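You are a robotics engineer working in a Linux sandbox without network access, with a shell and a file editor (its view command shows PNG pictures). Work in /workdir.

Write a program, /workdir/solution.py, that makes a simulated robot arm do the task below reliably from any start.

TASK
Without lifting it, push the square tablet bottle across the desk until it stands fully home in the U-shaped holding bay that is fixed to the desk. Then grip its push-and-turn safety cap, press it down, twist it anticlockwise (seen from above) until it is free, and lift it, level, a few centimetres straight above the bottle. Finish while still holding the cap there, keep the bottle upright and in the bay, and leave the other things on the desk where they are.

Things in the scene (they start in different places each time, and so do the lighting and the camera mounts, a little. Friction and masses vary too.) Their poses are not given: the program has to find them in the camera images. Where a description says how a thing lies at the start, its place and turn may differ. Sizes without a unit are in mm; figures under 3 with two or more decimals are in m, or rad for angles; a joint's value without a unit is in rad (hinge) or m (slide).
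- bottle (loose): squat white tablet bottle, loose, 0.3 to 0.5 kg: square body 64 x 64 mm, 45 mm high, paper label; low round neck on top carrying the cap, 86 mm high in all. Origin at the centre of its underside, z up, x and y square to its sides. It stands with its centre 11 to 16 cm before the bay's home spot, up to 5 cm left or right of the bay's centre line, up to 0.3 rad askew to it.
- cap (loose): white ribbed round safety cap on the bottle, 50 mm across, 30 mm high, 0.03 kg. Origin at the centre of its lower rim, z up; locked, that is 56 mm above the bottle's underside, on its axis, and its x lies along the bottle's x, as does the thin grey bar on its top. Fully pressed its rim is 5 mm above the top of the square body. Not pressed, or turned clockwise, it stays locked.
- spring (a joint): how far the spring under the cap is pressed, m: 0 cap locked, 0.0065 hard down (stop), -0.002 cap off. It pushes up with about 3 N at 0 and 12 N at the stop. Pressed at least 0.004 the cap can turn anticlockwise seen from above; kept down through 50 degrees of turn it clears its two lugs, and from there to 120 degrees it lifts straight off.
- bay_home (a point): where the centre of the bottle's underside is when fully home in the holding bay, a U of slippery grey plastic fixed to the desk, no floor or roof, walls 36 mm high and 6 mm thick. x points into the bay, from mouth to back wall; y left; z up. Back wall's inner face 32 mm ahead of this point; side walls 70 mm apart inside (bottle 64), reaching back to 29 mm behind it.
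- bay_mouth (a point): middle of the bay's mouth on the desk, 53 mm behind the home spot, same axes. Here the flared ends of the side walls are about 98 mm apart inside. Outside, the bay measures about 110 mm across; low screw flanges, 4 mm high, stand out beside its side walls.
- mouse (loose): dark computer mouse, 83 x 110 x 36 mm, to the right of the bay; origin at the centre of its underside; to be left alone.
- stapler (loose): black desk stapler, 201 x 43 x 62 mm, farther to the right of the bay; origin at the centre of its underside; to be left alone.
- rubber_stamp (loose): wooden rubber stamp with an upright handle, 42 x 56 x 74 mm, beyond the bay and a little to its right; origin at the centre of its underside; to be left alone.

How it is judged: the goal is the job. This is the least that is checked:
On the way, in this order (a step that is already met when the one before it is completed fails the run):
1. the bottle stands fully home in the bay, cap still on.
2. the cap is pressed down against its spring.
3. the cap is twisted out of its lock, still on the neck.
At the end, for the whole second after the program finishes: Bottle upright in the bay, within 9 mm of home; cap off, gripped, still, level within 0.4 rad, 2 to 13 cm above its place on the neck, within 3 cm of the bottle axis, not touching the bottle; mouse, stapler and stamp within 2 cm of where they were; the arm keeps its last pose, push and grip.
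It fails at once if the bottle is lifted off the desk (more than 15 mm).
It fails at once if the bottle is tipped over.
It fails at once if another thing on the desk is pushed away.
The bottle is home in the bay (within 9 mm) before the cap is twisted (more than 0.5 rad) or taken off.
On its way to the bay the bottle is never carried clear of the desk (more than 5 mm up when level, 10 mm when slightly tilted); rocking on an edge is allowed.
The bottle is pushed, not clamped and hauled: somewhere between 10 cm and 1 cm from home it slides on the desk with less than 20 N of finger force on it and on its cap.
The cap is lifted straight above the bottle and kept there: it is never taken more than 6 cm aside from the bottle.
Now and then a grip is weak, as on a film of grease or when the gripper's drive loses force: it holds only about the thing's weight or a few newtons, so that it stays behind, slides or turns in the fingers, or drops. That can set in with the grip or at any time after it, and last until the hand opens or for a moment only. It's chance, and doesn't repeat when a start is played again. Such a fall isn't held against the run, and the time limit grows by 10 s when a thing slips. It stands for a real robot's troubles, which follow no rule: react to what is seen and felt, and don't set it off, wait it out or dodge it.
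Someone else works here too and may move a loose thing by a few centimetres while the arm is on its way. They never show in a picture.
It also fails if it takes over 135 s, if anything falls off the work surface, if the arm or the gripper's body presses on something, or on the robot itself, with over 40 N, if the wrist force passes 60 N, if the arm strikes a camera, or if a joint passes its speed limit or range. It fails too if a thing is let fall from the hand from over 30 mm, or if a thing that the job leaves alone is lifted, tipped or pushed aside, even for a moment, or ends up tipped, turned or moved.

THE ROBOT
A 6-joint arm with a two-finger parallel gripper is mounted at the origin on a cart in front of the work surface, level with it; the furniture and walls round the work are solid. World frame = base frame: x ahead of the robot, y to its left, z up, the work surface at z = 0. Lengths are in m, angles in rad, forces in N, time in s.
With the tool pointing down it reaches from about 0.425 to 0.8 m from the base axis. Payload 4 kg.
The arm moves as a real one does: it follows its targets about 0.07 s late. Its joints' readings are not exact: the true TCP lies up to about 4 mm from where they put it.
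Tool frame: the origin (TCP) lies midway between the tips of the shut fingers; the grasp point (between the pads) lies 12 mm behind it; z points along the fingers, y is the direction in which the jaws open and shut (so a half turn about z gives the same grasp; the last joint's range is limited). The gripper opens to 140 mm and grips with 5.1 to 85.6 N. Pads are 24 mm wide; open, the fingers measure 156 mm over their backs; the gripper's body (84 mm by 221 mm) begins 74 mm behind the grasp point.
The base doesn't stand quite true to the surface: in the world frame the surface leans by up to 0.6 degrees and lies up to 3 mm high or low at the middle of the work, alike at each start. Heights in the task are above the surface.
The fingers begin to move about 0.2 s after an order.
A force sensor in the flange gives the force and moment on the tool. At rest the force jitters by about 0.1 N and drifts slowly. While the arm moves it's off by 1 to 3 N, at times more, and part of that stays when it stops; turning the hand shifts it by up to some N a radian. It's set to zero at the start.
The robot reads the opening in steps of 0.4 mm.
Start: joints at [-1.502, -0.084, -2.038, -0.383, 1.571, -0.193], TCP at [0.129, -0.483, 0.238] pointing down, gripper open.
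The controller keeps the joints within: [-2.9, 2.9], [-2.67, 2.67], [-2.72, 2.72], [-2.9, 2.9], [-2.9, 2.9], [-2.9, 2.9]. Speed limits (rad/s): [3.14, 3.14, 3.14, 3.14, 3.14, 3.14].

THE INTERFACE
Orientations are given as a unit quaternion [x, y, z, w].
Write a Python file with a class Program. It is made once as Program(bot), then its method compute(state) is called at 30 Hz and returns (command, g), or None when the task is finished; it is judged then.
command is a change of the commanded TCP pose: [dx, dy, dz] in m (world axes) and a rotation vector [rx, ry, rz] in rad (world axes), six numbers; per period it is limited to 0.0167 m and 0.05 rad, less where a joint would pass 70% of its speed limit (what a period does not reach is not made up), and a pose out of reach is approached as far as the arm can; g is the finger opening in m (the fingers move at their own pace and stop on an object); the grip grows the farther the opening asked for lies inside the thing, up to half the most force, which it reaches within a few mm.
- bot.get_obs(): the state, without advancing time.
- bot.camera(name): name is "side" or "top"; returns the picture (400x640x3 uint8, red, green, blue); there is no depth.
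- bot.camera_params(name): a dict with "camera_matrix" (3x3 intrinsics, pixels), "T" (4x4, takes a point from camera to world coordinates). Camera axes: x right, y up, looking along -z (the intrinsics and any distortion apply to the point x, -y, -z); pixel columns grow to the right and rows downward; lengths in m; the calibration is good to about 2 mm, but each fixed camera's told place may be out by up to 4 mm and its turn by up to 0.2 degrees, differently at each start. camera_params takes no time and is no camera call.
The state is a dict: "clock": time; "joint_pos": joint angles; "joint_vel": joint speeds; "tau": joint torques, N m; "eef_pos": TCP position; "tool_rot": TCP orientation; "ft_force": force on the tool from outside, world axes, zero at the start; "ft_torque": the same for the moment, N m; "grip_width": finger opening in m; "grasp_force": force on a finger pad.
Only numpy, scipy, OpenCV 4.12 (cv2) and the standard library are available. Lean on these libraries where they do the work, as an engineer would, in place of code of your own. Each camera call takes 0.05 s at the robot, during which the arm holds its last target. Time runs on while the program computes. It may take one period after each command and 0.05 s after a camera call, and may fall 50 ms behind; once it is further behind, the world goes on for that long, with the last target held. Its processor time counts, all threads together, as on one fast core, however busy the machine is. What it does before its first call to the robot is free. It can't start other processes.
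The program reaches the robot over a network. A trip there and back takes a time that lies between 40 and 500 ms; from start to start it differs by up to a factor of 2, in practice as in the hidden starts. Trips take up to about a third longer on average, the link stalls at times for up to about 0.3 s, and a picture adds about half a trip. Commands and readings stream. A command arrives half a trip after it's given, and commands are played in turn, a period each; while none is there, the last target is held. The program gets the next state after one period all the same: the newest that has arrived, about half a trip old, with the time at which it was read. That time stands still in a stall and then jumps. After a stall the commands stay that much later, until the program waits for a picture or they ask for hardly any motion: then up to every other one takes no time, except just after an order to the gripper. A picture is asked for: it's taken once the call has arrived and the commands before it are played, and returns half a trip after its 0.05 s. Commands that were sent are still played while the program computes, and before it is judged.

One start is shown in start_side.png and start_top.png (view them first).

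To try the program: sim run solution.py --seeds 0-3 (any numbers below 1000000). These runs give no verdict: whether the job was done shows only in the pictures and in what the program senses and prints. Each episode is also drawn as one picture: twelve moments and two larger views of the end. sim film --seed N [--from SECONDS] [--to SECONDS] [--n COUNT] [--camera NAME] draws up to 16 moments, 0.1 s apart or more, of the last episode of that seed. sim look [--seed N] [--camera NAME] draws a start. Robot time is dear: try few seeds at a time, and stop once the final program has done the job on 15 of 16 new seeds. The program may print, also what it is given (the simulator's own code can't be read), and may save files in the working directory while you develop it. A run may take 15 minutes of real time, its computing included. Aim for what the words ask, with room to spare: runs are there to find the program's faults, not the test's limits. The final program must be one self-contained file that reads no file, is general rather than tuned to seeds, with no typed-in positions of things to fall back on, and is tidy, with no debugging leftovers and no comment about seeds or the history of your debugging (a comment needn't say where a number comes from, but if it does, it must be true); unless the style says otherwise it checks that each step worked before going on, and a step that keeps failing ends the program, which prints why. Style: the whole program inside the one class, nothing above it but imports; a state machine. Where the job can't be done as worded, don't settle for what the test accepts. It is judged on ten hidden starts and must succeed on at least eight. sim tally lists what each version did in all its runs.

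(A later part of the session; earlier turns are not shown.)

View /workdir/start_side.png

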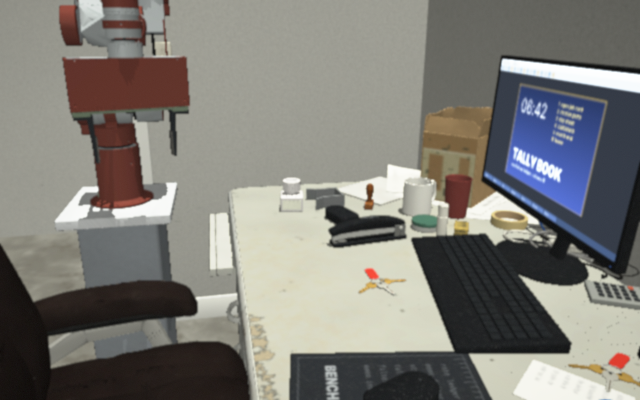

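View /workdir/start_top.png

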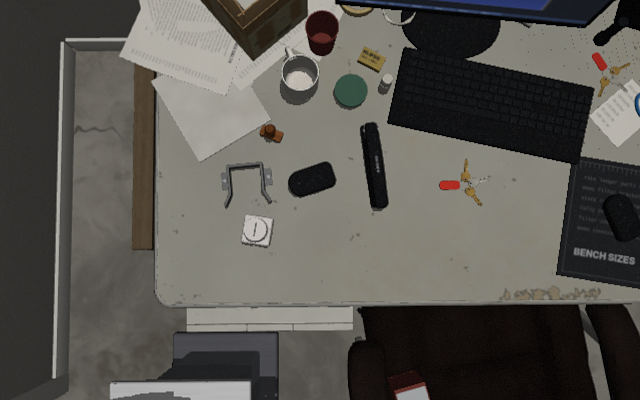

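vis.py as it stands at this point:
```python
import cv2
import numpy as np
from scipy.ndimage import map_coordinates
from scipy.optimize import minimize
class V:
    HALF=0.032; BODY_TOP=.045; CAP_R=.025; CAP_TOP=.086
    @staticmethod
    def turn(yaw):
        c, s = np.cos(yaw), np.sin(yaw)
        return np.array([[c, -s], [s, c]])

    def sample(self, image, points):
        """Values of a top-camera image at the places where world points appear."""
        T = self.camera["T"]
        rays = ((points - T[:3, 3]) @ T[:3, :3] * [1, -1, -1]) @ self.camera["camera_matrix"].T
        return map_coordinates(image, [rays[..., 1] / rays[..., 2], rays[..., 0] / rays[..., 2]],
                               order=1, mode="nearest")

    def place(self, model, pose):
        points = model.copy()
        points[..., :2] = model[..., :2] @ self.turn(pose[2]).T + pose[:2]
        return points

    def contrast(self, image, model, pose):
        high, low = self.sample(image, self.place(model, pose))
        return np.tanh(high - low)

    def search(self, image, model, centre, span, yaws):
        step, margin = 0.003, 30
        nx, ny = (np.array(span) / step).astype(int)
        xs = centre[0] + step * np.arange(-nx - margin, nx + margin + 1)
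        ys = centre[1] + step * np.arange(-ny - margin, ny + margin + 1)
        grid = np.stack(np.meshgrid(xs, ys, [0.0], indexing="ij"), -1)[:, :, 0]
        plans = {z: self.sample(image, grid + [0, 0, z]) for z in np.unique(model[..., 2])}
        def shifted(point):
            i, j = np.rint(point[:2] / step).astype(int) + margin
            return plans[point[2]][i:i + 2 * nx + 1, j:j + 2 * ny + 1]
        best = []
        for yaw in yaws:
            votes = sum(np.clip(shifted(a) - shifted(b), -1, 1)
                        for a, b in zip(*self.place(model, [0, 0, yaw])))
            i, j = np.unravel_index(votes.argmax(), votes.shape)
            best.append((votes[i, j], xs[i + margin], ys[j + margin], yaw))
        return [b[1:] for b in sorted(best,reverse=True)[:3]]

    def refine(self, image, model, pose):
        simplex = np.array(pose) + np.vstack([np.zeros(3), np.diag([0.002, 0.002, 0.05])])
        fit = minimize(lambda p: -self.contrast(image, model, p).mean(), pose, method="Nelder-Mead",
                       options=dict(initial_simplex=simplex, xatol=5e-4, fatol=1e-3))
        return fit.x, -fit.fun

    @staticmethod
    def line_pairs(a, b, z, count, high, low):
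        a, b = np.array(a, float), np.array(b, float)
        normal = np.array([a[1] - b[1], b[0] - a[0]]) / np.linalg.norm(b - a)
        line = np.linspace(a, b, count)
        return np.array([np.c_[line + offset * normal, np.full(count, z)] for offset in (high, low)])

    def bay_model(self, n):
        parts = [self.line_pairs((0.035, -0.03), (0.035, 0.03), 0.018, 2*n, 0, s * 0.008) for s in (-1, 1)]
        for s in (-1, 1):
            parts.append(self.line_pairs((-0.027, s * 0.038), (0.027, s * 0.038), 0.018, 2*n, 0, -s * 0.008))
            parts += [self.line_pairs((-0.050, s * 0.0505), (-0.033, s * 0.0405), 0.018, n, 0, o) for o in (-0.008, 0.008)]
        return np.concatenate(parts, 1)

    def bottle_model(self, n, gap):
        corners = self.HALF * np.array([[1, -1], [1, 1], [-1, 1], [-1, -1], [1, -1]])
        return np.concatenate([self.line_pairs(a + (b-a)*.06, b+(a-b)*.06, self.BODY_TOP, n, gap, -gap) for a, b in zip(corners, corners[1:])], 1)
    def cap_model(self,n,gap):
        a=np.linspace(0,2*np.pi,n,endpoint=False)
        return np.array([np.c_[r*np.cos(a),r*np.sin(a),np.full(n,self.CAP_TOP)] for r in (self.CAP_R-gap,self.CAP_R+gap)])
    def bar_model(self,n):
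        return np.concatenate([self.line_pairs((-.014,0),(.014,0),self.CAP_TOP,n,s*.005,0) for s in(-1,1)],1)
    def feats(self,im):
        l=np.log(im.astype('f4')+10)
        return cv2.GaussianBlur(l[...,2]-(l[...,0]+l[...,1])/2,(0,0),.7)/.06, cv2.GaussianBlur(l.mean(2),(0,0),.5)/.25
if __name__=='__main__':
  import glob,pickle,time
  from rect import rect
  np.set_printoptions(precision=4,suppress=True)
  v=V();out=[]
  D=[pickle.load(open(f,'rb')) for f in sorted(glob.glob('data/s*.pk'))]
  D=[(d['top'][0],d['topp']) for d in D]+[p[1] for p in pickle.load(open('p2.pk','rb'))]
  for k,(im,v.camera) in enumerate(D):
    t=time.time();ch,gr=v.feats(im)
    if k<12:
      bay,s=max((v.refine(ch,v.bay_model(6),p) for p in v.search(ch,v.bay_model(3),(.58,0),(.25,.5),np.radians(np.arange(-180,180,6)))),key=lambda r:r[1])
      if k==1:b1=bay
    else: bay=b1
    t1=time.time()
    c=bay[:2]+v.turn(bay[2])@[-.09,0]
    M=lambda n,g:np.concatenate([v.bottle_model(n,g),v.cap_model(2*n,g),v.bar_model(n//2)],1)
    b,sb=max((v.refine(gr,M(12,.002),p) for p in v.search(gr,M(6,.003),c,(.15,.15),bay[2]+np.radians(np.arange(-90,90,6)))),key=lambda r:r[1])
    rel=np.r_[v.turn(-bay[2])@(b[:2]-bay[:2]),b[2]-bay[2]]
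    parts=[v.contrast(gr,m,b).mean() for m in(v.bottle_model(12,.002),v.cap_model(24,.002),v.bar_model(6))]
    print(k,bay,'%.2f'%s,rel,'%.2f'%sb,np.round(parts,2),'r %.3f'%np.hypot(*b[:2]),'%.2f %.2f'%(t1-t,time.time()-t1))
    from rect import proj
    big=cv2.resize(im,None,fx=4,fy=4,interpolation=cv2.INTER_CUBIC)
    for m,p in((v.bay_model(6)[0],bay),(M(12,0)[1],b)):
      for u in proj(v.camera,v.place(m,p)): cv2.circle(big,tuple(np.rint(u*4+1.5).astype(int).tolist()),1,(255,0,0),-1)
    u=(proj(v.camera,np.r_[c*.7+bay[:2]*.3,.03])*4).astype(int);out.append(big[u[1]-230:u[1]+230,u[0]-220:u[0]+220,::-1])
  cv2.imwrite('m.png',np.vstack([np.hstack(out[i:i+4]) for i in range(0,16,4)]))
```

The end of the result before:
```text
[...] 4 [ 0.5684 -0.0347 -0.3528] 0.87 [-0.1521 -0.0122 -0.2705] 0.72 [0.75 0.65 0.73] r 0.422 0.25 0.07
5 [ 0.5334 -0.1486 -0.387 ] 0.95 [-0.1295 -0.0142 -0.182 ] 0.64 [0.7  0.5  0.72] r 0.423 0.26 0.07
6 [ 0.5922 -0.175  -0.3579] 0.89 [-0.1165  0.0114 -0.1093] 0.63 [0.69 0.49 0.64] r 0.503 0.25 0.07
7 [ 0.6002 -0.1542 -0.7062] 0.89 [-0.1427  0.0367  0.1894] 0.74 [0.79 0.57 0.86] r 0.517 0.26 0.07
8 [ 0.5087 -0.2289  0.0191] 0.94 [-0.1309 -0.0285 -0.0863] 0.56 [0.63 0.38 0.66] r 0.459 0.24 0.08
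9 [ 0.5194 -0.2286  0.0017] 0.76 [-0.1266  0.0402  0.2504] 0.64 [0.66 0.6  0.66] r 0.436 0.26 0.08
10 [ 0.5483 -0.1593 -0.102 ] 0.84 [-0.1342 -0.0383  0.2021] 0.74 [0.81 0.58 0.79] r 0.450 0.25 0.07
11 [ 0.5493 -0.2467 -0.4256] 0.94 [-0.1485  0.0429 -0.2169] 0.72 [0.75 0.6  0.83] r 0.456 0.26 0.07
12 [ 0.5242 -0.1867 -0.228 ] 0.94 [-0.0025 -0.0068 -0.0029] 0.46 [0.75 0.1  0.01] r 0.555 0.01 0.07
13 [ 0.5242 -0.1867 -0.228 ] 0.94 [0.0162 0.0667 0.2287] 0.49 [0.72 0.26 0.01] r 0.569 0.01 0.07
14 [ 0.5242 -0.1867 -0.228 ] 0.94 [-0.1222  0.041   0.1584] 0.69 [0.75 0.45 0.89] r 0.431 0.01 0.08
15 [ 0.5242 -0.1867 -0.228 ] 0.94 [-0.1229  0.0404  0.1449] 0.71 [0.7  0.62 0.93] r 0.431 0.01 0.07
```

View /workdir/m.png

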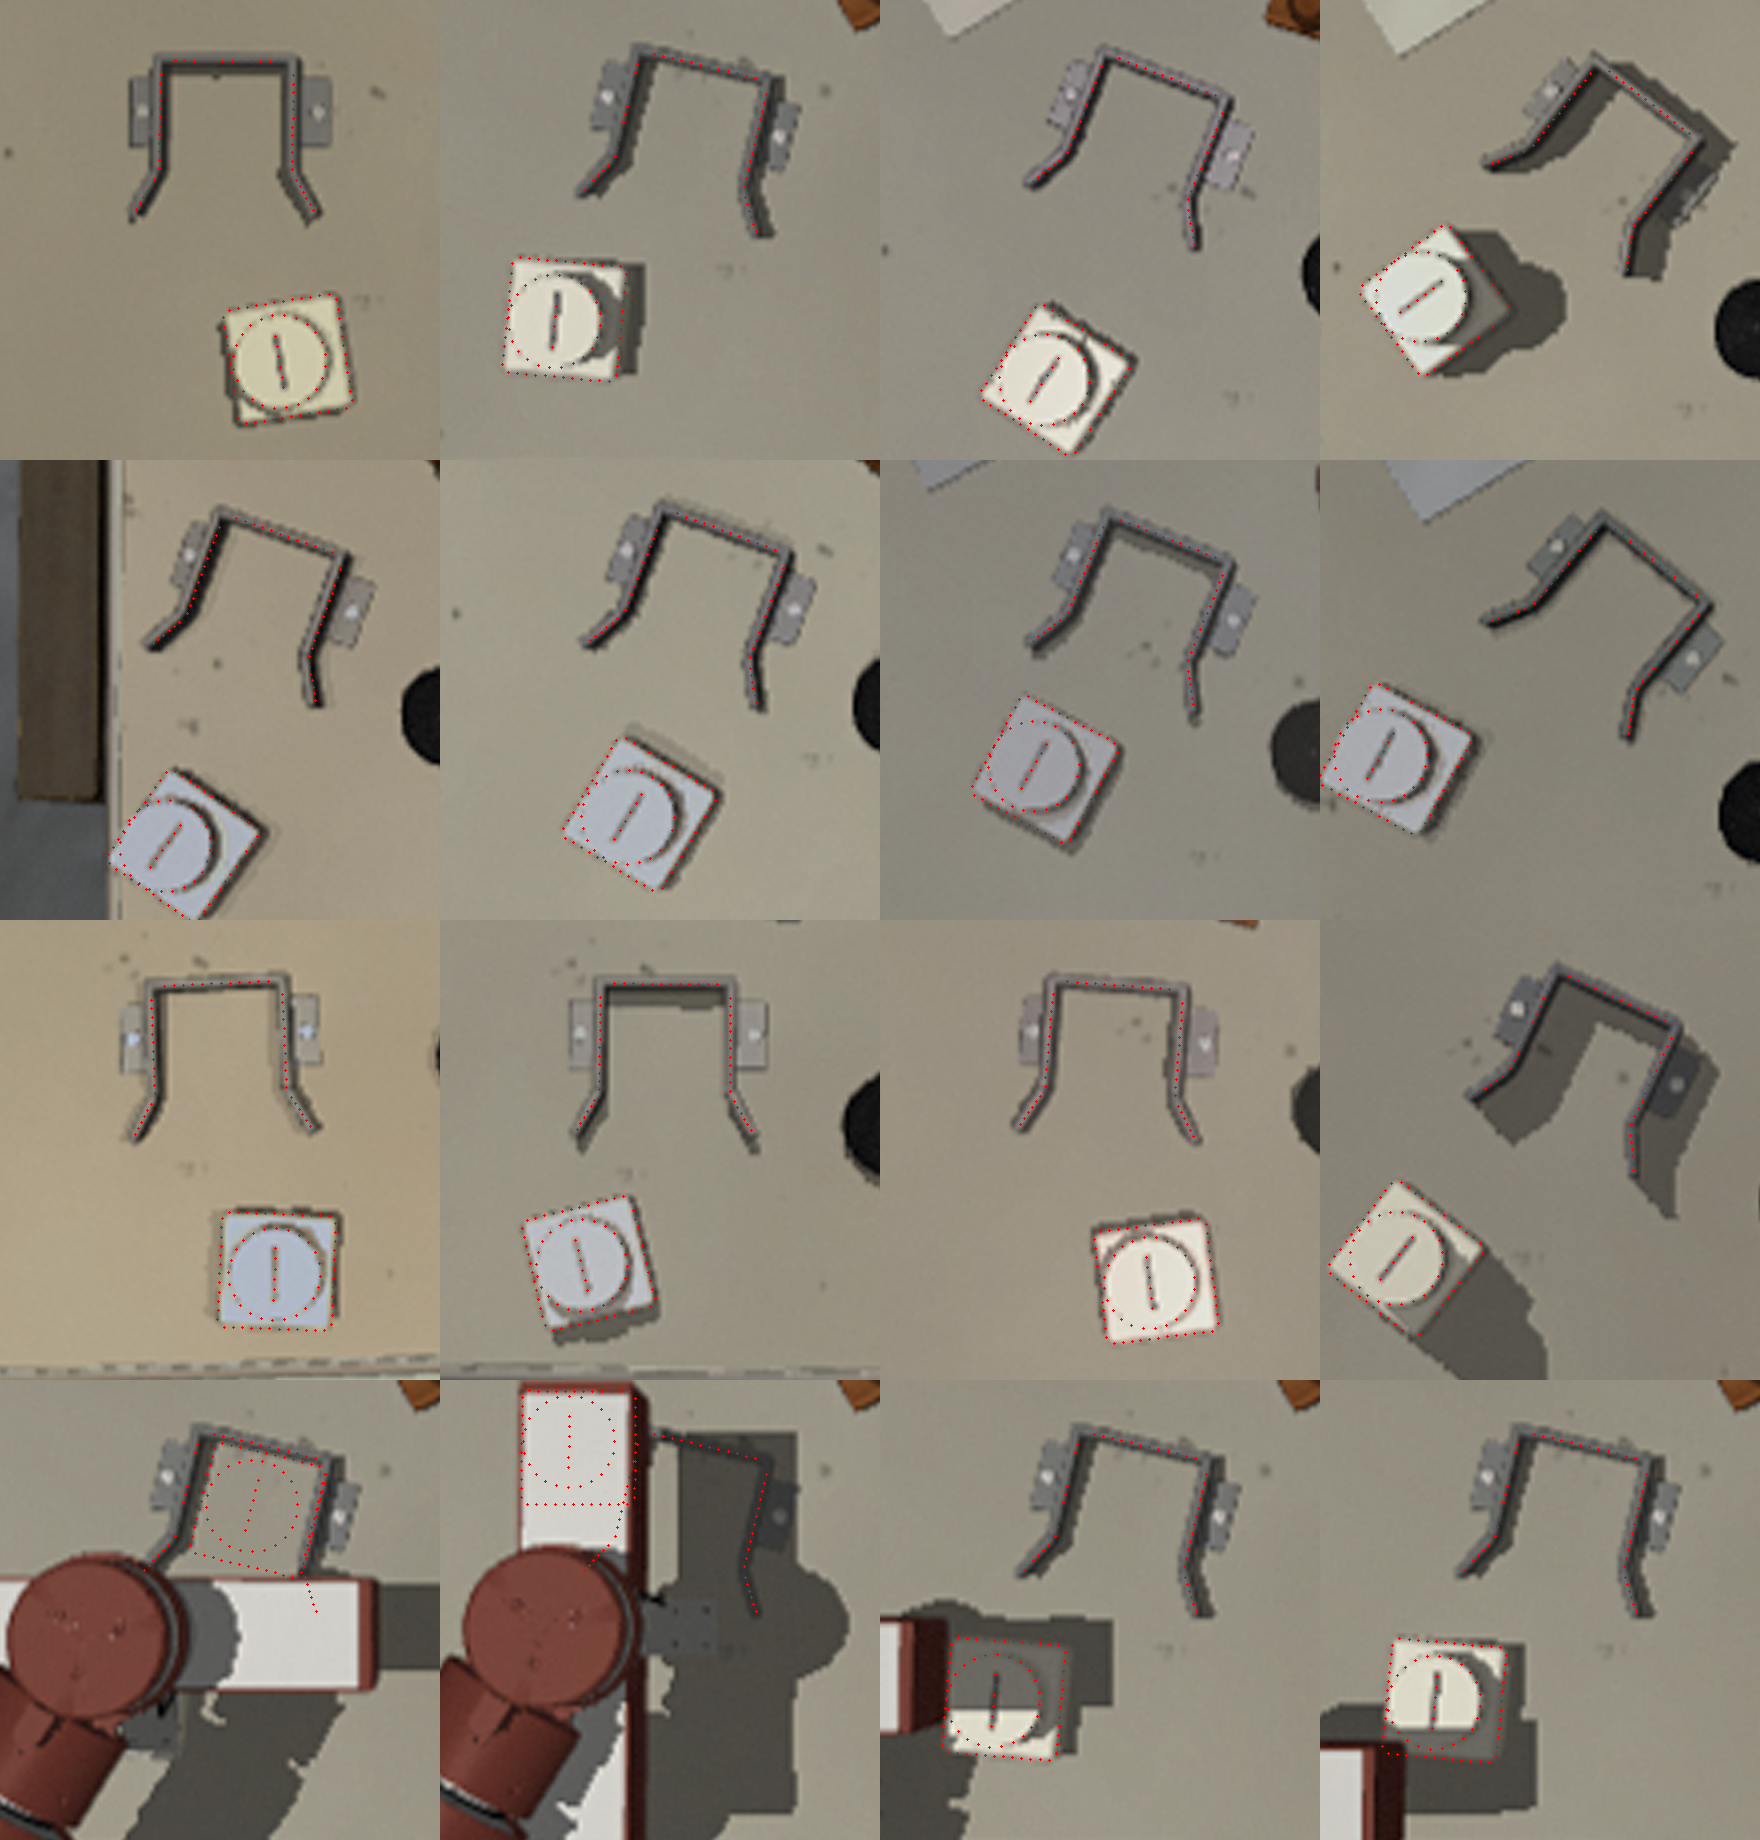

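```bash
cd /workdir; cat > mouse.py <<'E'
from vis import *
import glob,pickle
v=V();acc=[]
for f in sorted(glob.glob('data/s*.pk')):
    d=pickle.load(open(f,'rb'));im,v.camera=d['top'][0],d['topp']
    ch,gr=v.feats(im)
    bay,s=max((v.refine(ch,v.bay_model(6),p) for p in v.search(ch,v.bay_model(3),(.58,0),(.25,.5),np.radians(np.arange(-180,180,6)))),key=lambda r:r[1])
    g=np.stack(np.meshgrid(np.arange(.15,-.2,-.001),np.arange(.1,-.25,-.001),[.02],indexing='ij'),-1)[:,:,0]
    r=v.sample(im.max(2).astype('f4'),v.place(g,bay)); m=cv2.morphologyEx((r<.42*np.median(r)).astype('u1'),cv2.MORPH_OPEN,np.ones((15,15)))
    P=g[m>0][:,:2]; print('%.3f'%np.linalg.norm(np.maximum(abs(P-[-.11,-.116])-[.024,.012],0),axis=1).min(), np.percentile(r[m>0],50)/np.median(r))
    r=cv2.cvtColor(r.astype('u1'),cv2.COLOR_GRAY2BGR);r[m>0,2]=128;cv2.rectangle(r,(204,236),(228,284),(0,255,0));acc.append(r)
cv2.imwrite('m.png',np.vstack([np.hstack(acc[i:i+4]) for i in range(0,12,4)]))
E
python3 mouse.py
```

View /workdir/m.png

```text
0.032 0.13991617
0.056 0.14702733
0.025 0.14806223
0.030 0.13928667
0.025 0.12604615
0.036 0.13257535
0.010 0.3083648
0.025 0.1270251
0.046 0.12417692
0.011 0.1332621
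0.030 0.29759017
0.036 0.14717354
```

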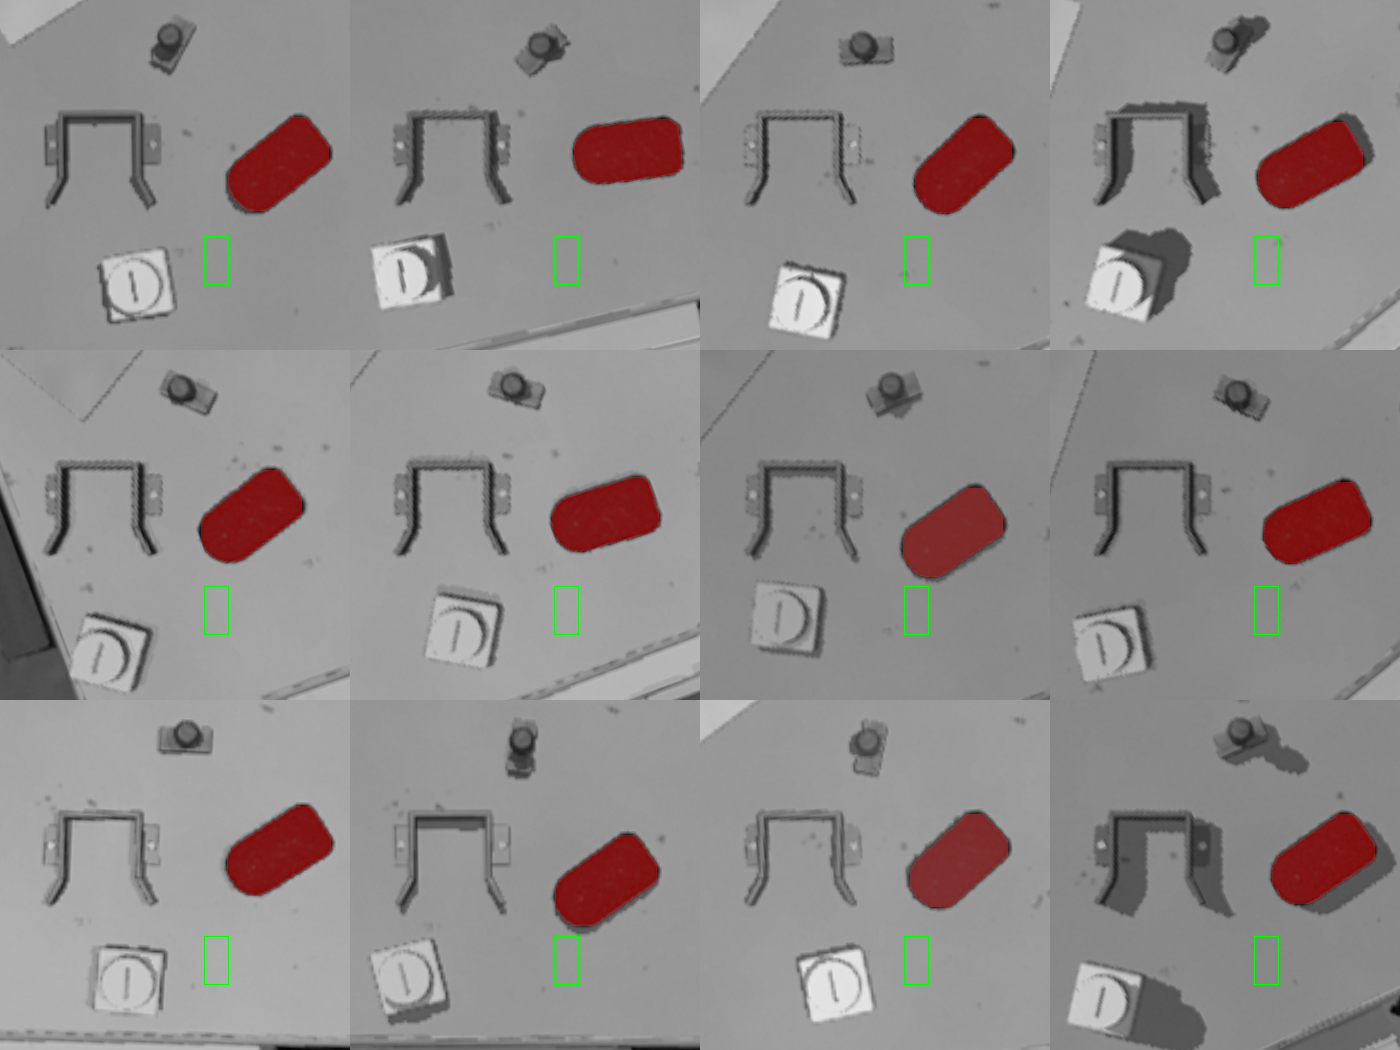

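```bash
cd /workdir; cat > solution.py <<'E'
import cv2
import numpy as np
from scipy.ndimage import map_coordinates
from scipy.optimize import brentq, minimize
from scipy.spatial.transform import Rotation


class Program:
    """Pushes the bottle into its bay, then presses, twists and lifts off the safety cap.

    A state machine: each state is a generator that yields one command per period and returns
    the next state. Planar poses are (x, y, yaw); "bay frame" has its origin at the home spot.

        survey -> inspect_bottle <-> push_sideways / push_forward
                  inspect_bottle -> grip_cap -> press_cap -> twist_cap -> lift_cap -> done
        a cap step that fails -> let_go -> inspect_cap -> grip_cap
    """

    DT = 1 / 30

    # The things (m, rad)
    HALF = 0.032                    # half the width of the bottle's body
    BODY_TOP = 0.045
    CAP_RADIUS = 0.025
    CAP_TOP = 0.086
    TWIST = np.radians(90)          # near the middle of the range in which the cap is free
    SURELY_FREE = np.radians(65)

    # The hand
    REACH = HALF + 0.012            # TCP to bottle centre when the fingers' edges touch a face
    PUSH_OPENING = 0.032
    CAP_OPENING = 0.085
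    GRIP_OPENING = 0.043
    PUSH_Z = 0.022
    GRIP_Z = 0.063
    HOVER_Z = 0.110
    STANDOFF = 0.020
    LIFT = 0.050

    CLEAR_OF_BAY = -0.092           # bay-frame x at which the bottle can still move sideways
    TRIES = dict(survey=3, inspect_bottle=12, push_sideways=4, push_forward=6,
                 inspect_cap=7, grip_cap=5)

    def __init__(self, bot):
        self.bot = bot
        self.obs = None
        self.pos = self.rot = self.yaw = None       # commanded TCP pose
        self.opening = self.PUSH_OPENING
        self.force_zero = np.zeros(3)
        self.camera = self.picture = self.brightness = self.blueness = None
        self.bay = None                             # world pose of the home spot
        self.bottle = None                          # bay frame
        self.cap = None                             # bay frame; its yaw is the grey bar's
        self.cap_turn = 0.0                         # turn of the cap on the bottle
        self.offset = np.zeros(2)                   # felt minus seen position, bay frame
        self.seated = False                         # the last push ended against the back wall
        self.grip_z = None
        self.trouble = "no progress"
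        self.visits = {}
        self.state = self.survey()

    def compute(self, state):
        self.obs = state
        while True:
            try:
                return next(self.state), self.opening
            except StopIteration as finished:
                following = finished.value
            if following is None:
                return None
            name = following.__name__
            self.visits[name] = self.visits.get(name, 0) + 1
            if self.visits[name] > self.TRIES.get(name, np.inf):
                print(f"Giving up at {name}: {self.trouble}")
                return None
            self.state = following()

    def failed(self, why, next_state):
        self.trouble = why
        print(f"{self.obs['clock']:.1f} s: {why}")
        return next_state

    # ------------------------------------------------------------------ states: the bottle

    def survey(self):
        """Find the bay and the bottle while the arm is out of the picture."""
        yield from self.wait(0.4)
        yield from self.photograph()
        self.adopt_measured_pose()
        if not self.find_bay():
            return self.failed("the bay is not to be seen", self.survey)
        if not self.find_bottle():
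            return self.failed("the bottle is not to be seen", self.survey)
        yield from self.withdraw()
        return self.inspect_bottle

    def inspect_bottle(self):
        """Look at the bottle from behind it and choose the next push."""
        yield from self.photograph()
        before = self.bottle
        if not self.find_bottle():
            yield from self.rise()
            yield from self.travel(self.bottle[:2] + [-0.08, 0.17], self.HOVER_Z + 0.04)
            return self.failed("the bottle is hidden", self.inspect_bottle)
        x, y, skew = self.bottle
        if self.seated and abs(x) < 0.004 and abs(y) < 0.006:
            self.offset[0] -= x
            self.cap = self.bottle.copy()
            return self.grip_cap
        if x < self.CLEAR_OF_BAY + 0.012 and abs(y - self.squaring_drift(skew)) > 0.012:
            return self.push_sideways
        return self.push_forward

    def push_sideways(self):
        """Push on a side face with both fingers until the bottle is on the bay's centre line."""
        x, y, skew = self.bottle
        side = np.sign(y)
        heading = -side * np.pi / 2
        touch = np.array([x, y + side * self.touch_distance(skew)])
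        start = touch + [0, side * self.STANDOFF]
        landing = self.clear_landing(start)
        retreat = np.clip(x - self.CLEAR_OF_BAY + 0.010, 0, 0.4 * abs(y))
        end = np.array([x - retreat, side * self.REACH])

        yield from self.rise()
        yield from self.travel(landing, self.HOVER_Z, heading)
        if not (yield from self.descend(self.PUSH_Z)):
            self.failed("the fingers came down on something", None)
        else:
            for goal in (touch + [0, side * 0.008], end):
                if (yield from self.slide(self.world(goal, self.PUSH_Z), 0.03, 0.008, 12)):
                    self.failed("the sideways push is blocked", None)
                    break
            reached = self.in_bay_frame(self.pos)
            self.bottle = np.array([reached[0], reached[1] - side * self.REACH, 0])
            yield from self.move(self.world(reached + [0, side * 0.012], self.PUSH_Z), speed=0.06)
        yield from self.withdraw()
        return self.inspect_bottle

    def push_forward(self):
        """Push on the rear face with both fingers: square a skew bottle, or else send it home."""
        x, y, skew = self.bottle
        drift = self.squaring_drift(skew)
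        touch = np.array([x - self.touch_distance(skew), y - drift / 2])
        start = touch - [self.STANDOFF, 0]
        squaring = abs(skew) > 0.12 and x < self.CLEAR_OF_BAY - 0.010
        self.seated = False

        if np.linalg.norm(self.in_bay_frame(self.pos) - start) > 0.06:
            yield from self.rise()
        yield from self.travel(start, self.pos[2])
        if not (yield from self.descend(self.PUSH_Z)):
            yield from self.withdraw()
            return self.failed("the fingers came down on something", self.inspect_bottle)

        # The bottle follows the fingers sideways, so its error is taken out before the walls narrow.
        lined_up = self.CLEAR_OF_BAY if squaring else min(max(-0.065, x + 0.025), -0.016)
        lane = touch[1] - np.clip(y - drift, *(0.35 * max(lined_up - x, 0) * np.array([-1, 1])))
        legs = [(touch, 0.04, 0.012), ([lined_up - self.REACH, lane], 0.04, 0.008)]
        if not squaring:
            legs += [([-0.016 - self.REACH, lane], 0.04, 0.008), ([0.015 - self.REACH, lane], 0.008, 0.002)]
        blocked = False
        for goal, speed, lead in legs:
            if goal[0] >= touch[0] and not blocked:
                blocked = yield from self.slide(self.world(goal, self.PUSH_Z), speed, lead, 10)
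        yield from self.wait(0.5)

        reached = self.in_bay_frame(self.obs["eef_pos"]) + [self.REACH, 0]
        self.seated = blocked and reached[0] > -0.015
        if self.seated:
            self.offset[0] = reached[0]
        elif not squaring or blocked:
            self.failed("the push did not end at the back wall", None)
        self.bottle = np.array([*reached, 0])
        yield from self.move(self.world(reached - [self.REACH + 0.035, 0], self.PUSH_Z), speed=0.10)
        if self.seated:
            yield from self.withdraw()
        return self.inspect_bottle

    # ------------------------------------------------------------------ states: the cap

    def grip_cap(self):
        """Close slowly on the cap, giving way sideways so that the hand centres on it."""
        self.opening = self.CAP_OPENING
        yield from self.rise()
        yield from self.travel(self.cap[:2] + self.offset, self.HOVER_Z)
        if not (yield from self.descend(self.GRIP_Z)):
            return self.failed("the fingers came down on something", self.let_go)
        self.opening = 2 * self.CAP_RADIUS + 0.018
        yield from self.tare()

        across = np.append(self.turn(self.bay[2])[:, 1], 0)
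        for _ in range(round(10 / self.DT)):
            side_force = self.force() @ across
            if abs(side_force) < 3:
                self.opening -= 0.005 * self.DT
                if self.opening < 2 * self.CAP_RADIUS - 0.002:
                    break
            give = np.clip(side_force - np.clip(side_force, -1, 1), -4, 4) * 0.0006 * self.DT
            yield self.step(self.pos + give * across)
        else:
            return self.failed("the hand does not centre on the cap", self.let_go)
        self.opening = self.GRIP_OPENING
        yield from self.wait(1.0)
        if not self.holding():
            return self.failed("the fingers missed the cap", self.let_go)
        self.offset[1] = self.in_bay_frame(self.pos)[1] - self.cap[1]
        self.grip_z = self.pos[2]
        return self.lift_cap if self.cap_turn > self.SURELY_FREE else self.press_cap

    def press_cap(self):
        """Press the cap down until its hard stop is felt."""
        bottom = self.pos - [0, 0, 0.011]
        if not (yield from self.slide(bottom, 0.005, 0.0015, 14)):
            return self.failed("the fingers slid down the cap", self.let_go)
        yield from self.wait(0.6)
        if self.force()[2] < 10:
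            return self.failed("the cap did not stay down", self.let_go)
        return self.twist_cap

    def twist_cap(self):
        """Turn the cap anticlockwise; the spring's push shows that it is still held down."""
        start, turn = self.yaw, self.TWIST - self.cap_turn
        for share in np.append(self.ramp(turn / 0.6), np.ones(20)):
            if self.force()[2] < 7:
                return self.failed("the cap slipped while being turned", self.let_go)
            yield self.step(self.pos, start + share * turn)
        return self.lift_cap

    def lift_cap(self):
        """Raise the cap a little, make sure by weight that the bottle stays behind, then lift."""
        yield from self.move([*self.pos[:2], self.grip_z + 0.007], speed=0.012)
        yield from self.wait(0.9)
        if self.force()[2] < -1.6:
            yield from self.move([*self.pos[:2], self.grip_z], speed=0.012)
            return self.failed("the bottle seems to hang on the cap", self.let_go)
        yield from self.move([*self.pos[:2], self.grip_z + self.LIFT], speed=0.05)
        yield from self.wait(1.0)
        if not self.holding():
            return self.failed("the cap slipped out of the fingers", self.let_go)
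        print(f"{self.obs['clock']:.1f} s: the cap is off and held above the bottle")
        return None

    def let_go(self):
        """Take the load off the cap, open the hand and get out of the camera's way."""
        if self.grip_z is not None and self.pos[2] < self.grip_z and self.force()[2] > 7:
            yield from self.move([*self.pos[:2], self.grip_z], speed=0.02)
        self.grip_z = None
        self.opening = self.CAP_OPENING
        yield from self.wait(0.8)
        yield from self.withdraw()
        return self.inspect_cap

    def inspect_cap(self):
        """See whether the bottle is still home, where the cap is and how far it has turned."""
        yield from self.photograph()
        if not self.find_cap():
            return self.failed("the cap is not to be seen on the bottle", self.inspect_cap)
        return self.grip_cap

    # ------------------------------------------------------------------ push geometry

    def touch_distance(self, skew):
        """Distance from TCP to bottle centre at which the first finger meets a skew face."""
        finger_span = self.PUSH_OPENING / 2 + 0.008
        return self.REACH + self.HALF * (1 / np.cos(skew) - 1) + finger_span * abs(np.tan(skew))

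    def squaring_drift(self, skew):
        """How far to the right the bottle's centre swings as it pivots square on one finger."""
        return self.HALF * np.sin(skew)

    def clear_landing(self, spot):
        """The spot, moved back from the bay until the fingers keep clear of dark things."""
        footprint = np.stack(np.meshgrid(np.linspace(-0.036, 0.036, 19), np.linspace(-0.024, 0.024, 13),
                                         [0.02]), -1).reshape(-1, 3)
        level = self.picture.max(axis=2)
        desk = np.median(self.sample(level, self.place(footprint * [4, 4, 1], self.bay)))
        dark = (level < 0.4 * desk) & (np.ptp(self.picture, axis=2) < 20)
        dark = cv2.morphologyEx(dark.astype(np.uint8), cv2.MORPH_OPEN, np.ones((9, 9), np.uint8))
        for back in np.arange(0, 0.05, 0.005):
            landing = spot - [back, 0]
            if not self.sample(dark, self.place(footprint + [*landing, 0], self.bay)).any():
                break
        return landing

    # ------------------------------------------------------------------ motion

    @staticmethod
    def turn(yaw):
        return np.array([[np.cos(yaw), -np.sin(yaw)], [np.sin(yaw), np.cos(yaw)]])

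    def world(self, xy, z):
        return np.append(self.bay[:2] + self.turn(self.bay[2]) @ xy, z)

    def in_bay_frame(self, point):
        return self.turn(-self.bay[2]) @ (point[:2] - self.bay[:2])

    @staticmethod
    def orientation(pos, yaw):
        """Tool pointing down, but leaning as far as the elbow's limit demands near the base."""
        shoulder_z, side_offset, wrist_link, tool_length, least_fold = 0.302, 0.096, 0.227, 0.261, 0.145
        radius = np.sqrt(pos[0] ** 2 + pos[1] ** 2 - side_offset ** 2)

        def slack(lean):
            c, s = np.cos(lean), np.sin(lean)
            return np.hypot(radius + tool_length * s - wrist_link * c,
                            pos[2] + tool_length * c + wrist_link * s - shoulder_z) - least_fold

        lean = brentq(slack, 0, 1) if slack(0) < 0 else 0
        bearing = np.arctan2(pos[1], pos[0]) - np.arctan2(side_offset, radius)
        return (Rotation.from_rotvec(lean * np.array([-np.sin(bearing), np.cos(bearing), 0]))
                * Rotation.from_euler("xz", [np.pi, yaw]))

    def adopt_measured_pose(self):
        self.pos = np.array(self.obs["eef_pos"])
        self.rot = Rotation.from_quat(self.obs["tool_rot"])
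        x_axis = self.rot.apply([1, 0, 0])
        self.yaw = np.arctan2(x_axis[1], x_axis[0])

    def step(self, pos, yaw=None):
        """The command that takes the commanded pose to a nearby new one."""
        yaw = self.yaw if yaw is None else yaw
        rot = self.orientation(pos, yaw)
        command = np.r_[pos - self.pos, (rot * self.rot.inv()).as_rotvec()]
        self.pos, self.rot, self.yaw = pos, rot, yaw
        return command

    def ramp(self, seconds):
        t = np.linspace(0, 1, int(max(seconds, 0.3) / self.DT) + 1)[1:]
        return t * t * (3 - 2 * t)

    def wait(self, seconds):
        until = self.obs["clock"] + seconds
        while self.obs["clock"] < until:
            yield np.zeros(6)

    def move(self, goal, yaw=None, speed=0.14):
        """Smooth straight move through free space at a mean speed."""
        start, start_yaw = self.pos, self.yaw
        way = np.asarray(goal) - start
        turn = 0 if yaw is None else yaw - start_yaw
        for share in self.ramp(max(np.linalg.norm(way) / speed, abs(turn) / 0.85)):
            yield self.step(start + share * way, start_yaw + share * turn)

    def arrive(self):
        """Wait until the delayed readings show the arm at its target."""
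        until = self.obs["clock"] + 2
        while np.linalg.norm(self.obs["eef_pos"] - self.pos) > 0.001 and self.obs["clock"] < until:
            yield np.zeros(6)

    def travel(self, xy, z, heading=0.0):
        """Move to a bay-frame place, the tool's x along a bay-frame heading."""
        goal, yaw = self.world(xy, z), self.bay[2] + heading
        yield from self.move(goal, yaw)
        yield from self.arrive()
        if np.linalg.norm(self.obs["eef_pos"] - goal) > 0.003:
            self.adopt_measured_pose()
            yield from self.move(goal, yaw, speed=0.05)
            yield from self.arrive()

    def rise(self):
        if self.pos[2] < self.HOVER_Z - 0.001:
            yield from self.move([*self.pos[:2], self.HOVER_Z], speed=0.11)

    def withdraw(self):
        """Go up and behind the bottle, where the top camera sees past the hand."""
        yield from self.rise()
        yield from self.move(self.world(self.bottle[:2] - [0.095, 0], self.HOVER_Z), self.bay[2])

    def force(self):
        return self.obs["ft_force"] - self.force_zero

    def tare(self):
        yield from self.arrive()
        yield from self.wait(0.2)
        readings = []
        for _ in range(6):
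            readings.append(self.obs["ft_force"])
            yield np.zeros(6)
        self.force_zero = np.mean(readings, axis=0)

    def slide(self, goal, speed, lead, limit):
        """Guarded straight move; returns whether a force over `limit` against it stopped it.

        The target never runs more than `lead` ahead of the measured position, which bounds the
        force of a contact however late the readings are.
        """
        start, length = self.pos, np.linalg.norm(goal - self.pos)
        direction = (goal - start) / max(length, 1e-9)
        done, until = 0.0, self.obs["clock"] + 3 + length / min(speed, lead)
        while True:
            measured = (self.obs["eef_pos"] - start) @ direction
            if -self.force() @ direction > limit or self.obs["clock"] > until:
                return True
            if done >= length:
                return False
            done = min(done + speed * self.DT, max(done, measured + lead), length)
            yield self.step(start + done * direction)

    def descend(self, z):
        """Lower the hand under guard; returns whether it got there freely."""
        yield from self.tare()
        if self.pos[2] - z < 0.001:
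            return True
        if (yield from self.slide(np.append(self.pos[:2], z), 0.05, 0.015, 7)):
            return False
        yield from self.arrive()
        if self.force()[2] > 7:
            return False
        yield from self.tare()
        return True

    def holding(self):
        return abs(self.obs["grip_width"] - 2 * self.CAP_RADIUS) < 0.004

    # ------------------------------------------------------------------ vision
    # A shape is a set of 3-D point pairs, array (2, n, 3): where the shape lies, a feature image
    # is higher at the first point of each pair than at the second. The features are logarithmic,
    # so that neither shadows nor the colour of the light change these differences much.

    def photograph(self):
        self.picture = self.bot.camera("top")
        self.camera = self.bot.camera_params("top")
        log = np.log(self.picture.astype(np.float32) + 10)
        self.brightness = cv2.GaussianBlur(log.mean(axis=2), (0, 0), 0.5) / 0.25
        self.blueness = cv2.GaussianBlur(log[..., 2] - log[..., :2].mean(axis=2), (0, 0), 0.7) / 0.06
        yield np.zeros(6)

    def find_bay(self):
        """The bay's grey walls are bluer than the desk; search all that the arm can reach."""
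        pose, score = self.locate(self.blueness, self.bay_shape(), (0.58, 0), (0.25, 0.5),
                                  np.radians(np.arange(-180, 180, 6)))
        self.bay = pose
        return score > 0.5

    def find_bottle(self):
        """Find the bottle with its cap locked, in front of the bay or in it."""
        shape = np.concatenate([self.body_shape(), self.cap_shape()], axis=1)
        pose, _ = self.locate(self.brightness, shape, self.world([-0.09, 0], 0)[:2], (0.15, 0.15),
                              self.bay[2] + np.radians(np.arange(-90, 90, 6)))
        if min(self.score(self.brightness, part, pose) for part in (self.body_shape(), self.bar_shape())) < 0.3:
            return False
        self.bottle = np.append(self.in_bay_frame(pose), self.wrap(pose[2] - self.bay[2], np.pi / 2))
        return True

    def find_cap(self):
        """Find the cap on the bottle in the bay, and its turn against the bottle."""
        body, _ = self.locate(self.brightness, self.body_shape(), self.bay[:2], (0.012, 0.012),
                              self.bay[2] + np.radians([-6, -3, 0, 3, 6]))
        cap, _ = self.locate(self.brightness, self.cap_shape(), body[:2], (0.012, 0.012),
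                             np.radians(np.arange(0, 180, 6)))
        if self.score(self.brightness, self.bar_shape(), cap) < 0.3:
            return False
        self.cap = np.append(self.in_bay_frame(cap), cap[2] - self.bay[2])
        self.cap_turn = self.wrap(cap[2] - body[2] - np.pi / 3, np.pi) + np.pi / 3
        return True

    @staticmethod
    def wrap(angle, period):
        return (angle + period / 2) % period - period / 2

    @staticmethod
    def line_pairs(a, b, z, count, high, low):
        """Pairs along a line, the two points of each lying `high` and `low` to its left."""
        line = np.linspace(a, b, count)
        left = np.array([a[1] - b[1], b[0] - a[0]]) / np.linalg.norm(line[-1] - line[0])
        return np.array([np.c_[line + shift * left, np.full(count, z)] for shift in (high, low)])

    def bay_shape(self):
        """The walls' centre lines at half height against the desk beside them."""
        z, beside, parts = 0.018, 0.008, []
        for s in (-1, 1):
            parts.append(self.line_pairs((0.035, -0.030), (0.035, 0.030), z, 12, 0, s * beside))
            parts.append(self.line_pairs((-0.027, s * 0.038), (0.027, s * 0.038), z, 12, 0, -s * beside))
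            parts += [self.line_pairs((-0.050, s * 0.0505), (-0.033, s * 0.0405), z, 6, 0, shift)
                      for shift in (-beside, beside)]
        return np.concatenate(parts, axis=1)

    def body_shape(self):
        """The white square top of the body against what lies around it."""
        edge = self.line_pairs((self.HALF, -0.028), (self.HALF, 0.028), self.BODY_TOP, 12, 0.002, -0.002)
        return np.concatenate([self.place(edge, (0, 0, k * np.pi / 2)) for k in range(4)], axis=1)

    def bar_shape(self):
        """The cap's white top against its grey bar."""
        return np.concatenate([self.line_pairs((-0.014, 0), (0.014, 0), self.CAP_TOP, 12, shift, 0)
                               for shift in (-0.005, 0.005)], axis=1)

    def cap_shape(self):
        """The edge of the cap's top, and the bar on it."""
        angles = np.linspace(0, 2 * np.pi, 24, endpoint=False)
        rim = np.array([np.c_[r * np.cos(angles), r * np.sin(angles), np.full(len(angles), self.CAP_TOP)]
                        for r in (self.CAP_RADIUS - 0.002, self.CAP_RADIUS + 0.002)])
        return np.concatenate([rim, self.bar_shape()], axis=1)

    def place(self, points, pose):
        placed = points.copy()
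        placed[..., :2] = points[..., :2] @ self.turn(pose[2]).T + pose[:2]
        return placed

    def sample(self, image, points):
        """Values of a top-camera image where the given world points appear."""
        T = self.camera["T"]
        rays = ((points - T[:3, 3]) @ T[:3, :3] * [1, -1, -1]) @ self.camera["camera_matrix"].T
        return map_coordinates(image, [rays[..., 1] / rays[..., 2], rays[..., 0] / rays[..., 2]],
                               order=1, mode="nearest")

    def score(self, image, shape, pose):
        """From -1 to 1: how well the image shows the shape at a world pose."""
        high, low = self.sample(image, self.place(shape, pose))
        return np.tanh(high - low).mean()

    def locate(self, image, shape, centre, span, yaws):
        """World pose and score of the best match: a grid search, its best results refined."""
        cell, margin = 0.003, 30
        nx, ny = (np.array(span) / cell).astype(int)
        xs = centre[0] + cell * np.arange(-nx - margin, nx + margin + 1)
        ys = centre[1] + cell * np.arange(-ny - margin, ny + margin + 1)
        grid = np.stack(np.meshgrid(xs, ys, [0.0], indexing="ij"), -1)[:, :, 0]
        plan_views = {z: self.sample(image, grid + [0, 0, z]) for z in np.unique(shape[..., 2])}

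        def under(point):
            i, j = np.rint(point[:2] / cell).astype(int) + margin
            return plan_views[point[2]][i:i + 2 * nx + 1, j:j + 2 * ny + 1]

        peaks = []
        for yaw in yaws:
            pairs = zip(*self.place(shape[:, ::2], (0, 0, yaw)))
            votes = sum(np.clip(under(high) - under(low), -1, 1) for high, low in pairs)
            i, j = np.unravel_index(votes.argmax(), votes.shape)
            peaks.append((votes[i, j], xs[i + margin], ys[j + margin], yaw))

        simplex = np.vstack([np.zeros(3), np.diag([0.002, 0.002, 0.05])])
        fits = [minimize(lambda pose: -self.score(image, shape, pose), guess, method="Nelder-Mead",
                         options=dict(initial_simplex=simplex + guess, xatol=5e-4, fatol=1e-3))
                for _, *guess in sorted(peaks, reverse=True)[:3]]
        best = min(fits, key=lambda fit: fit.fun)
        return best.x, -best.fun
E
cat > tail.py <<'E'

_P=Program
class Program(_P):
    def __init__(s,bot):
        super().__init__(bot); s.log=[]; s.pics=[]; s.last=None
        np.set_printoptions(precision=4,suppress=True,linewidth=200)
        import os; s.id=os.getpid()
    def photograph(s):
        yield from super().photograph()
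        s.pics.append((s.obs['clock'],s.picture,s.camera))
    def compute(s,st):
        r=super().compute(st)
        n=s.state.__name__
        if n!=s.last or r is None:
            if s.bay is not None and s.last=='survey': print('id',s.id,'bay',s.bay)
            print('  %.1f %s'%(st['clock'],n),'b',s.bottle,*(['cap',s.cap,'%.0f'%np.degrees(s.cap_turn),'off',s.offset,'F',s.force().round(1),'z %.4f w %.4f gf %.1f'%(st['eef_pos'][2],st['grip_width'],st['grasp_force'])] if s.cap is not None else [])); s.last=n
        if s.pos is not None: s.log.append((n,st,s.pos.copy(),s.yaw,s.opening,s.force(),s.bay))
        if r is None:
            import pickle; pickle.dump((s.log,s.pics),open('logs/%d.pk'%s.id,'wb'))
        return r
E
mkdir -p logs; cat > dev.sh <<'E'
cat solution.py tail.py $2 > dev.py; sim run dev.py --seeds $1
E
cat > plot.py <<'E'
import pickle,sys,cv2,numpy as np
log,pics=pickle.load(open('logs/%s.pk'%sys.argv[1],'rb'))
t0,t1=(float(sys.argv[2]),float(sys.argv[3])) if len(sys.argv)>2 else (0,1e9)
log=[l for l in log if t0<=l[1]['clock']<=t1 and l[6] is not None]
bay=log[-1][6];c,s=np.cos(bay[2]),np.sin(bay[2]);R=np.array([[c,-s,0],[s,c,0],[0,0,1]])
t=np.array([l[1]['clock'] for l in log]);G=lambda k:np.array([l[1][k] for l in log])
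P=(G('eef_pos')-[*bay[:2],0])@R*1e3;C=(np.array([l[2] for l in log])-[*bay[:2],0])@R*1e3
rows=[('F',np.array([l[5] for l in log])@R),('x',np.c_[P[:,0],C[:,0]]),('y',np.c_[P[:,1],C[:,1]]),('z',np.c_[P[:,2],C[:,2]]),('M',G('ft_torque')@R),('w,cmd,gf',np.c_[G('grip_width')*1e3,[l[4]*1e3 for l in log],G('grasp_force')])]
out=[];W=1700
for n,Y in rows:
    H=330 if n=='F' else 170;im=np.full((H,W,3),255,'u1');lo,hi=Y.min(),Y.max()+1e-6
    X=(60+(t-t[0])/(t[-1]-t[0])*(W-70));f=lambda y:H-8-(y-lo)/(hi-lo)*(H-20)
    for v in np.linspace(lo,hi,9 if n=='F' else 5): cv2.line(im,(60,int(f(v))),(W,int(f(v))),(225,)*3);cv2.putText(im,'%.1f'%v,(0,int(f(v))+4),0,.45,(0,0,0))
    for i in range(1,len(t)):
        if log[i][0]!=log[i-1][0]: cv2.line(im,(int(X[i]),0),(int(X[i]),H),(150,)*3); n=='F' and cv2.putText(im,'%s %.1f'%(log[i][0][:9],t[i]),(int(X[i]),14+14*(i%3)),0,.45,(0,0,0))
    for y,col in zip(Y.T,[(0,0,255),(0,160,0),(255,0,0)]): cv2.polylines(im,[np.c_[X,f(y)].astype('i4')],False,col)
    cv2.putText(im,n,(65,20),0,.6,(0,0,0));out.append(im)
cv2.imwrite('m.png',np.vstack(out))
E
sh dev.sh 0-1
```

```text
seed 0: ran (69.82 s, 0.76 s of it while the program computed)
  peaks (forces smoothed over 0.04 s; joint_speed as a share of its limit): {'wrist_N': 40.81, 'joint_speed': 0.47}
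  printed:
      0.0 survey b None
    id 1190 bay [ 0.5242 -0.1866 -0.2272]
      4.9 inspect_bottle b [-0.1223  0.0406  0.1395]
      5.8 push_sideways b [-0.1232  0.0405  0.1463]
      22.8 inspect_bottle b [-0.1232 -0.      0.    ]
      23.7 push_forward b [-0.1281 -0.0014 -0.0001]
      45.6 inspect_bottle b [-0.0044 -0.0001  0.    ]
      46.5 grip_cap b [0.0006 0.0001 0.0058] cap [0.0006 0.0001 0.0058] 0 off [-0.0049  0.    ] F [ 0.6 -0.  -0.5] z 0.1101 w 0.0321 gf 0.0
      56.3 press_cap b [0.0006 0.0001 0.0058] cap [0.0006 0.0001 0.0058] 0 off [-0.0049  0.    ] F [ 0.5  0.7 -0.2] z 0.0628 w 0.0496 gf 42.8
      60.8 twist_cap b [0.0006 0.0001 0.0058] cap [0.0006 0.0001 0.0058] 0 off [-0.0049  0.    ] F [-11.4   6.8  14.7] z 0.0567 w 0.0496 gf 42.8
      64.1 lift_cap b [0.0006 0.0001 0.0058] cap [0.0006 0.0001 0.0058] 0 off [-0.0049  0.    ] F [-6.9 -0.8 11.4] z 0.0568 w 0.0496 gf 42.8
    68.0 s: the cap is off and held above the bottle
      68.0 lift_cap b [0.0006 0.0001 0.0058] cap [0.0006 0.0001 0.0058] 0 off [-0.0049  0.    ] F [ 0.9 -6.9 -0.3] z 0.1131 w 0.0496 gf 42.8
seed 1: ran (97.48 s, 0.51 s of it while the program computed)
  peaks (forces smoothed over 0.04 s; joint_speed as a share of its limit): {'wrist_N': 40.02, 'joint_speed': 0.4}
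  printed:
      0.0 survey b None
    id 1189 bay [ 0.5399 -0.1273 -0.0279]
      4.2 inspect_bottle b [-0.1336 -0.0399  0.1658]
      4.9 push_sideways b [-0.1336 -0.0399  0.1664]
      20.8 inspect_bottle b [-0.1336  0.      0.    ]
      21.5 push_forward b [-0.128   0.0019  0.0117]
      42.0 inspect_bottle b [0.0015 0.0001 0.    ]
      42.6 grip_cap b [-0.0004  0.0006  0.0125] cap [-0.0004  0.0006  0.0125] 0 off [0.0019 0.    ] F [0.1 0.3 0.4] z 0.1101 w 0.0321 gf 0.0
      52.0 press_cap b [-0.0004  0.0006  0.0125] cap [-0.0004  0.0006  0.0125] 0 off [ 0.0019 -0.0001] F [-0.6 -2.8  0.2] z 0.0630 w 0.0496 gf 42.8
      58.1 twist_cap b [-0.0004  0.0006  0.0125] cap [-0.0004  0.0006  0.0125] 0 off [ 0.0019 -0.0001] F [-13.6   0.3  13.9] z 0.0578 w 0.0496 gf 42.8
      61.4 lift_cap b [-0.0004  0.0006  0.0125] cap [-0.0004  0.0006  0.0125] 0 off [ 0.0019 -0.0001] F [-14.8   1.5  10.2] z 0.0577 w 0.0496 gf 42.8
    64.0 s: the bottle seems to hang on the cap
      64.0 let_go b [-0.0004  0.0006  0.0125] cap [-0.0004  0.0006  0.0125] 0 off [ 0.0019 -0.0001] F [-5.3  0.2 -1.8] z 0.0700 w 0.0496 gf 42.8
      67.0 inspect_cap b [-0.0004  0.0006  0.0125] cap [-0.0004  0.0006  0.0125] 0 off [ 0.0019 -0.0001] F [-0.8  0.4  0.2] z 0.1091 w 0.0850 gf 0.0
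      67.7 grip_cap b [-0.0004  0.0006  0.0125] cap [0.0003 0.0026 1.4565] 83 off [ 0.0019 -0.0001] F [ 0.   0.4 -0.1] z 0.1098 w 0.0850 gf 0.0
      77.1 lift_cap b [-0.0004  0.0006  0.0125] cap [0.0003 0.0026 1.4565] 83 off [ 0.0019 -0.0006] F [-1.8 -4.6  1. ] z 0.0631 w 0.0496 gf 42.8
    79.1 s: the bottle seems to hang on the cap
      79.1 let_go b [-0.0004  0.0006  0.0125] cap [0.0003 0.0026 1.4565] 83 off [ 0.0019 -0.0006] F [-3.3 -1.2 -0.9] z 0.0700 w 0.0496 gf 42.8
      81.0 inspect_cap b [-0.0004  0.0006  0.0125] cap [0.0003 0.0026 1.4565] 83 off [ 0.0019 -0.0006] F [ 0.9 -0.5  0.2] z 0.1078 w 0.0850 gf 0.0
      81.7 grip_cap b [-0.0004  0.0006  0.0125] cap [0.0006 0.0035 1.4072] 80 off [ 0.0019 -0.0006] F [-0.7  0.4  0. ] z 0.1099 w 0.0850 gf 0.0
      92.4 lift_cap b [-0.0004  0.0006  0.0125] cap [0.0006 0.0035 1.4072] 80 off [ 0.0019 -0.0036] F [0.4 0.7 0. ] z 0.0633 w 0.0507 gf 2.5
    95.8 s: the cap is off and held above the bottle
      95.8 lift_cap b [-0.0004  0.0006  0.0125] cap [0.0006 0.0035 1.4072] 80 off [ 0.0019 -0.0036] F [ 0.1 -0.5 -0.6] z 0.1130 w 0.0496 gf 42.8
seed 0 drawn, picture: /workdir/pics/film_15_0.png
seed 1 drawn, picture: /workdir/pics/film_15_1.png
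2 run
```

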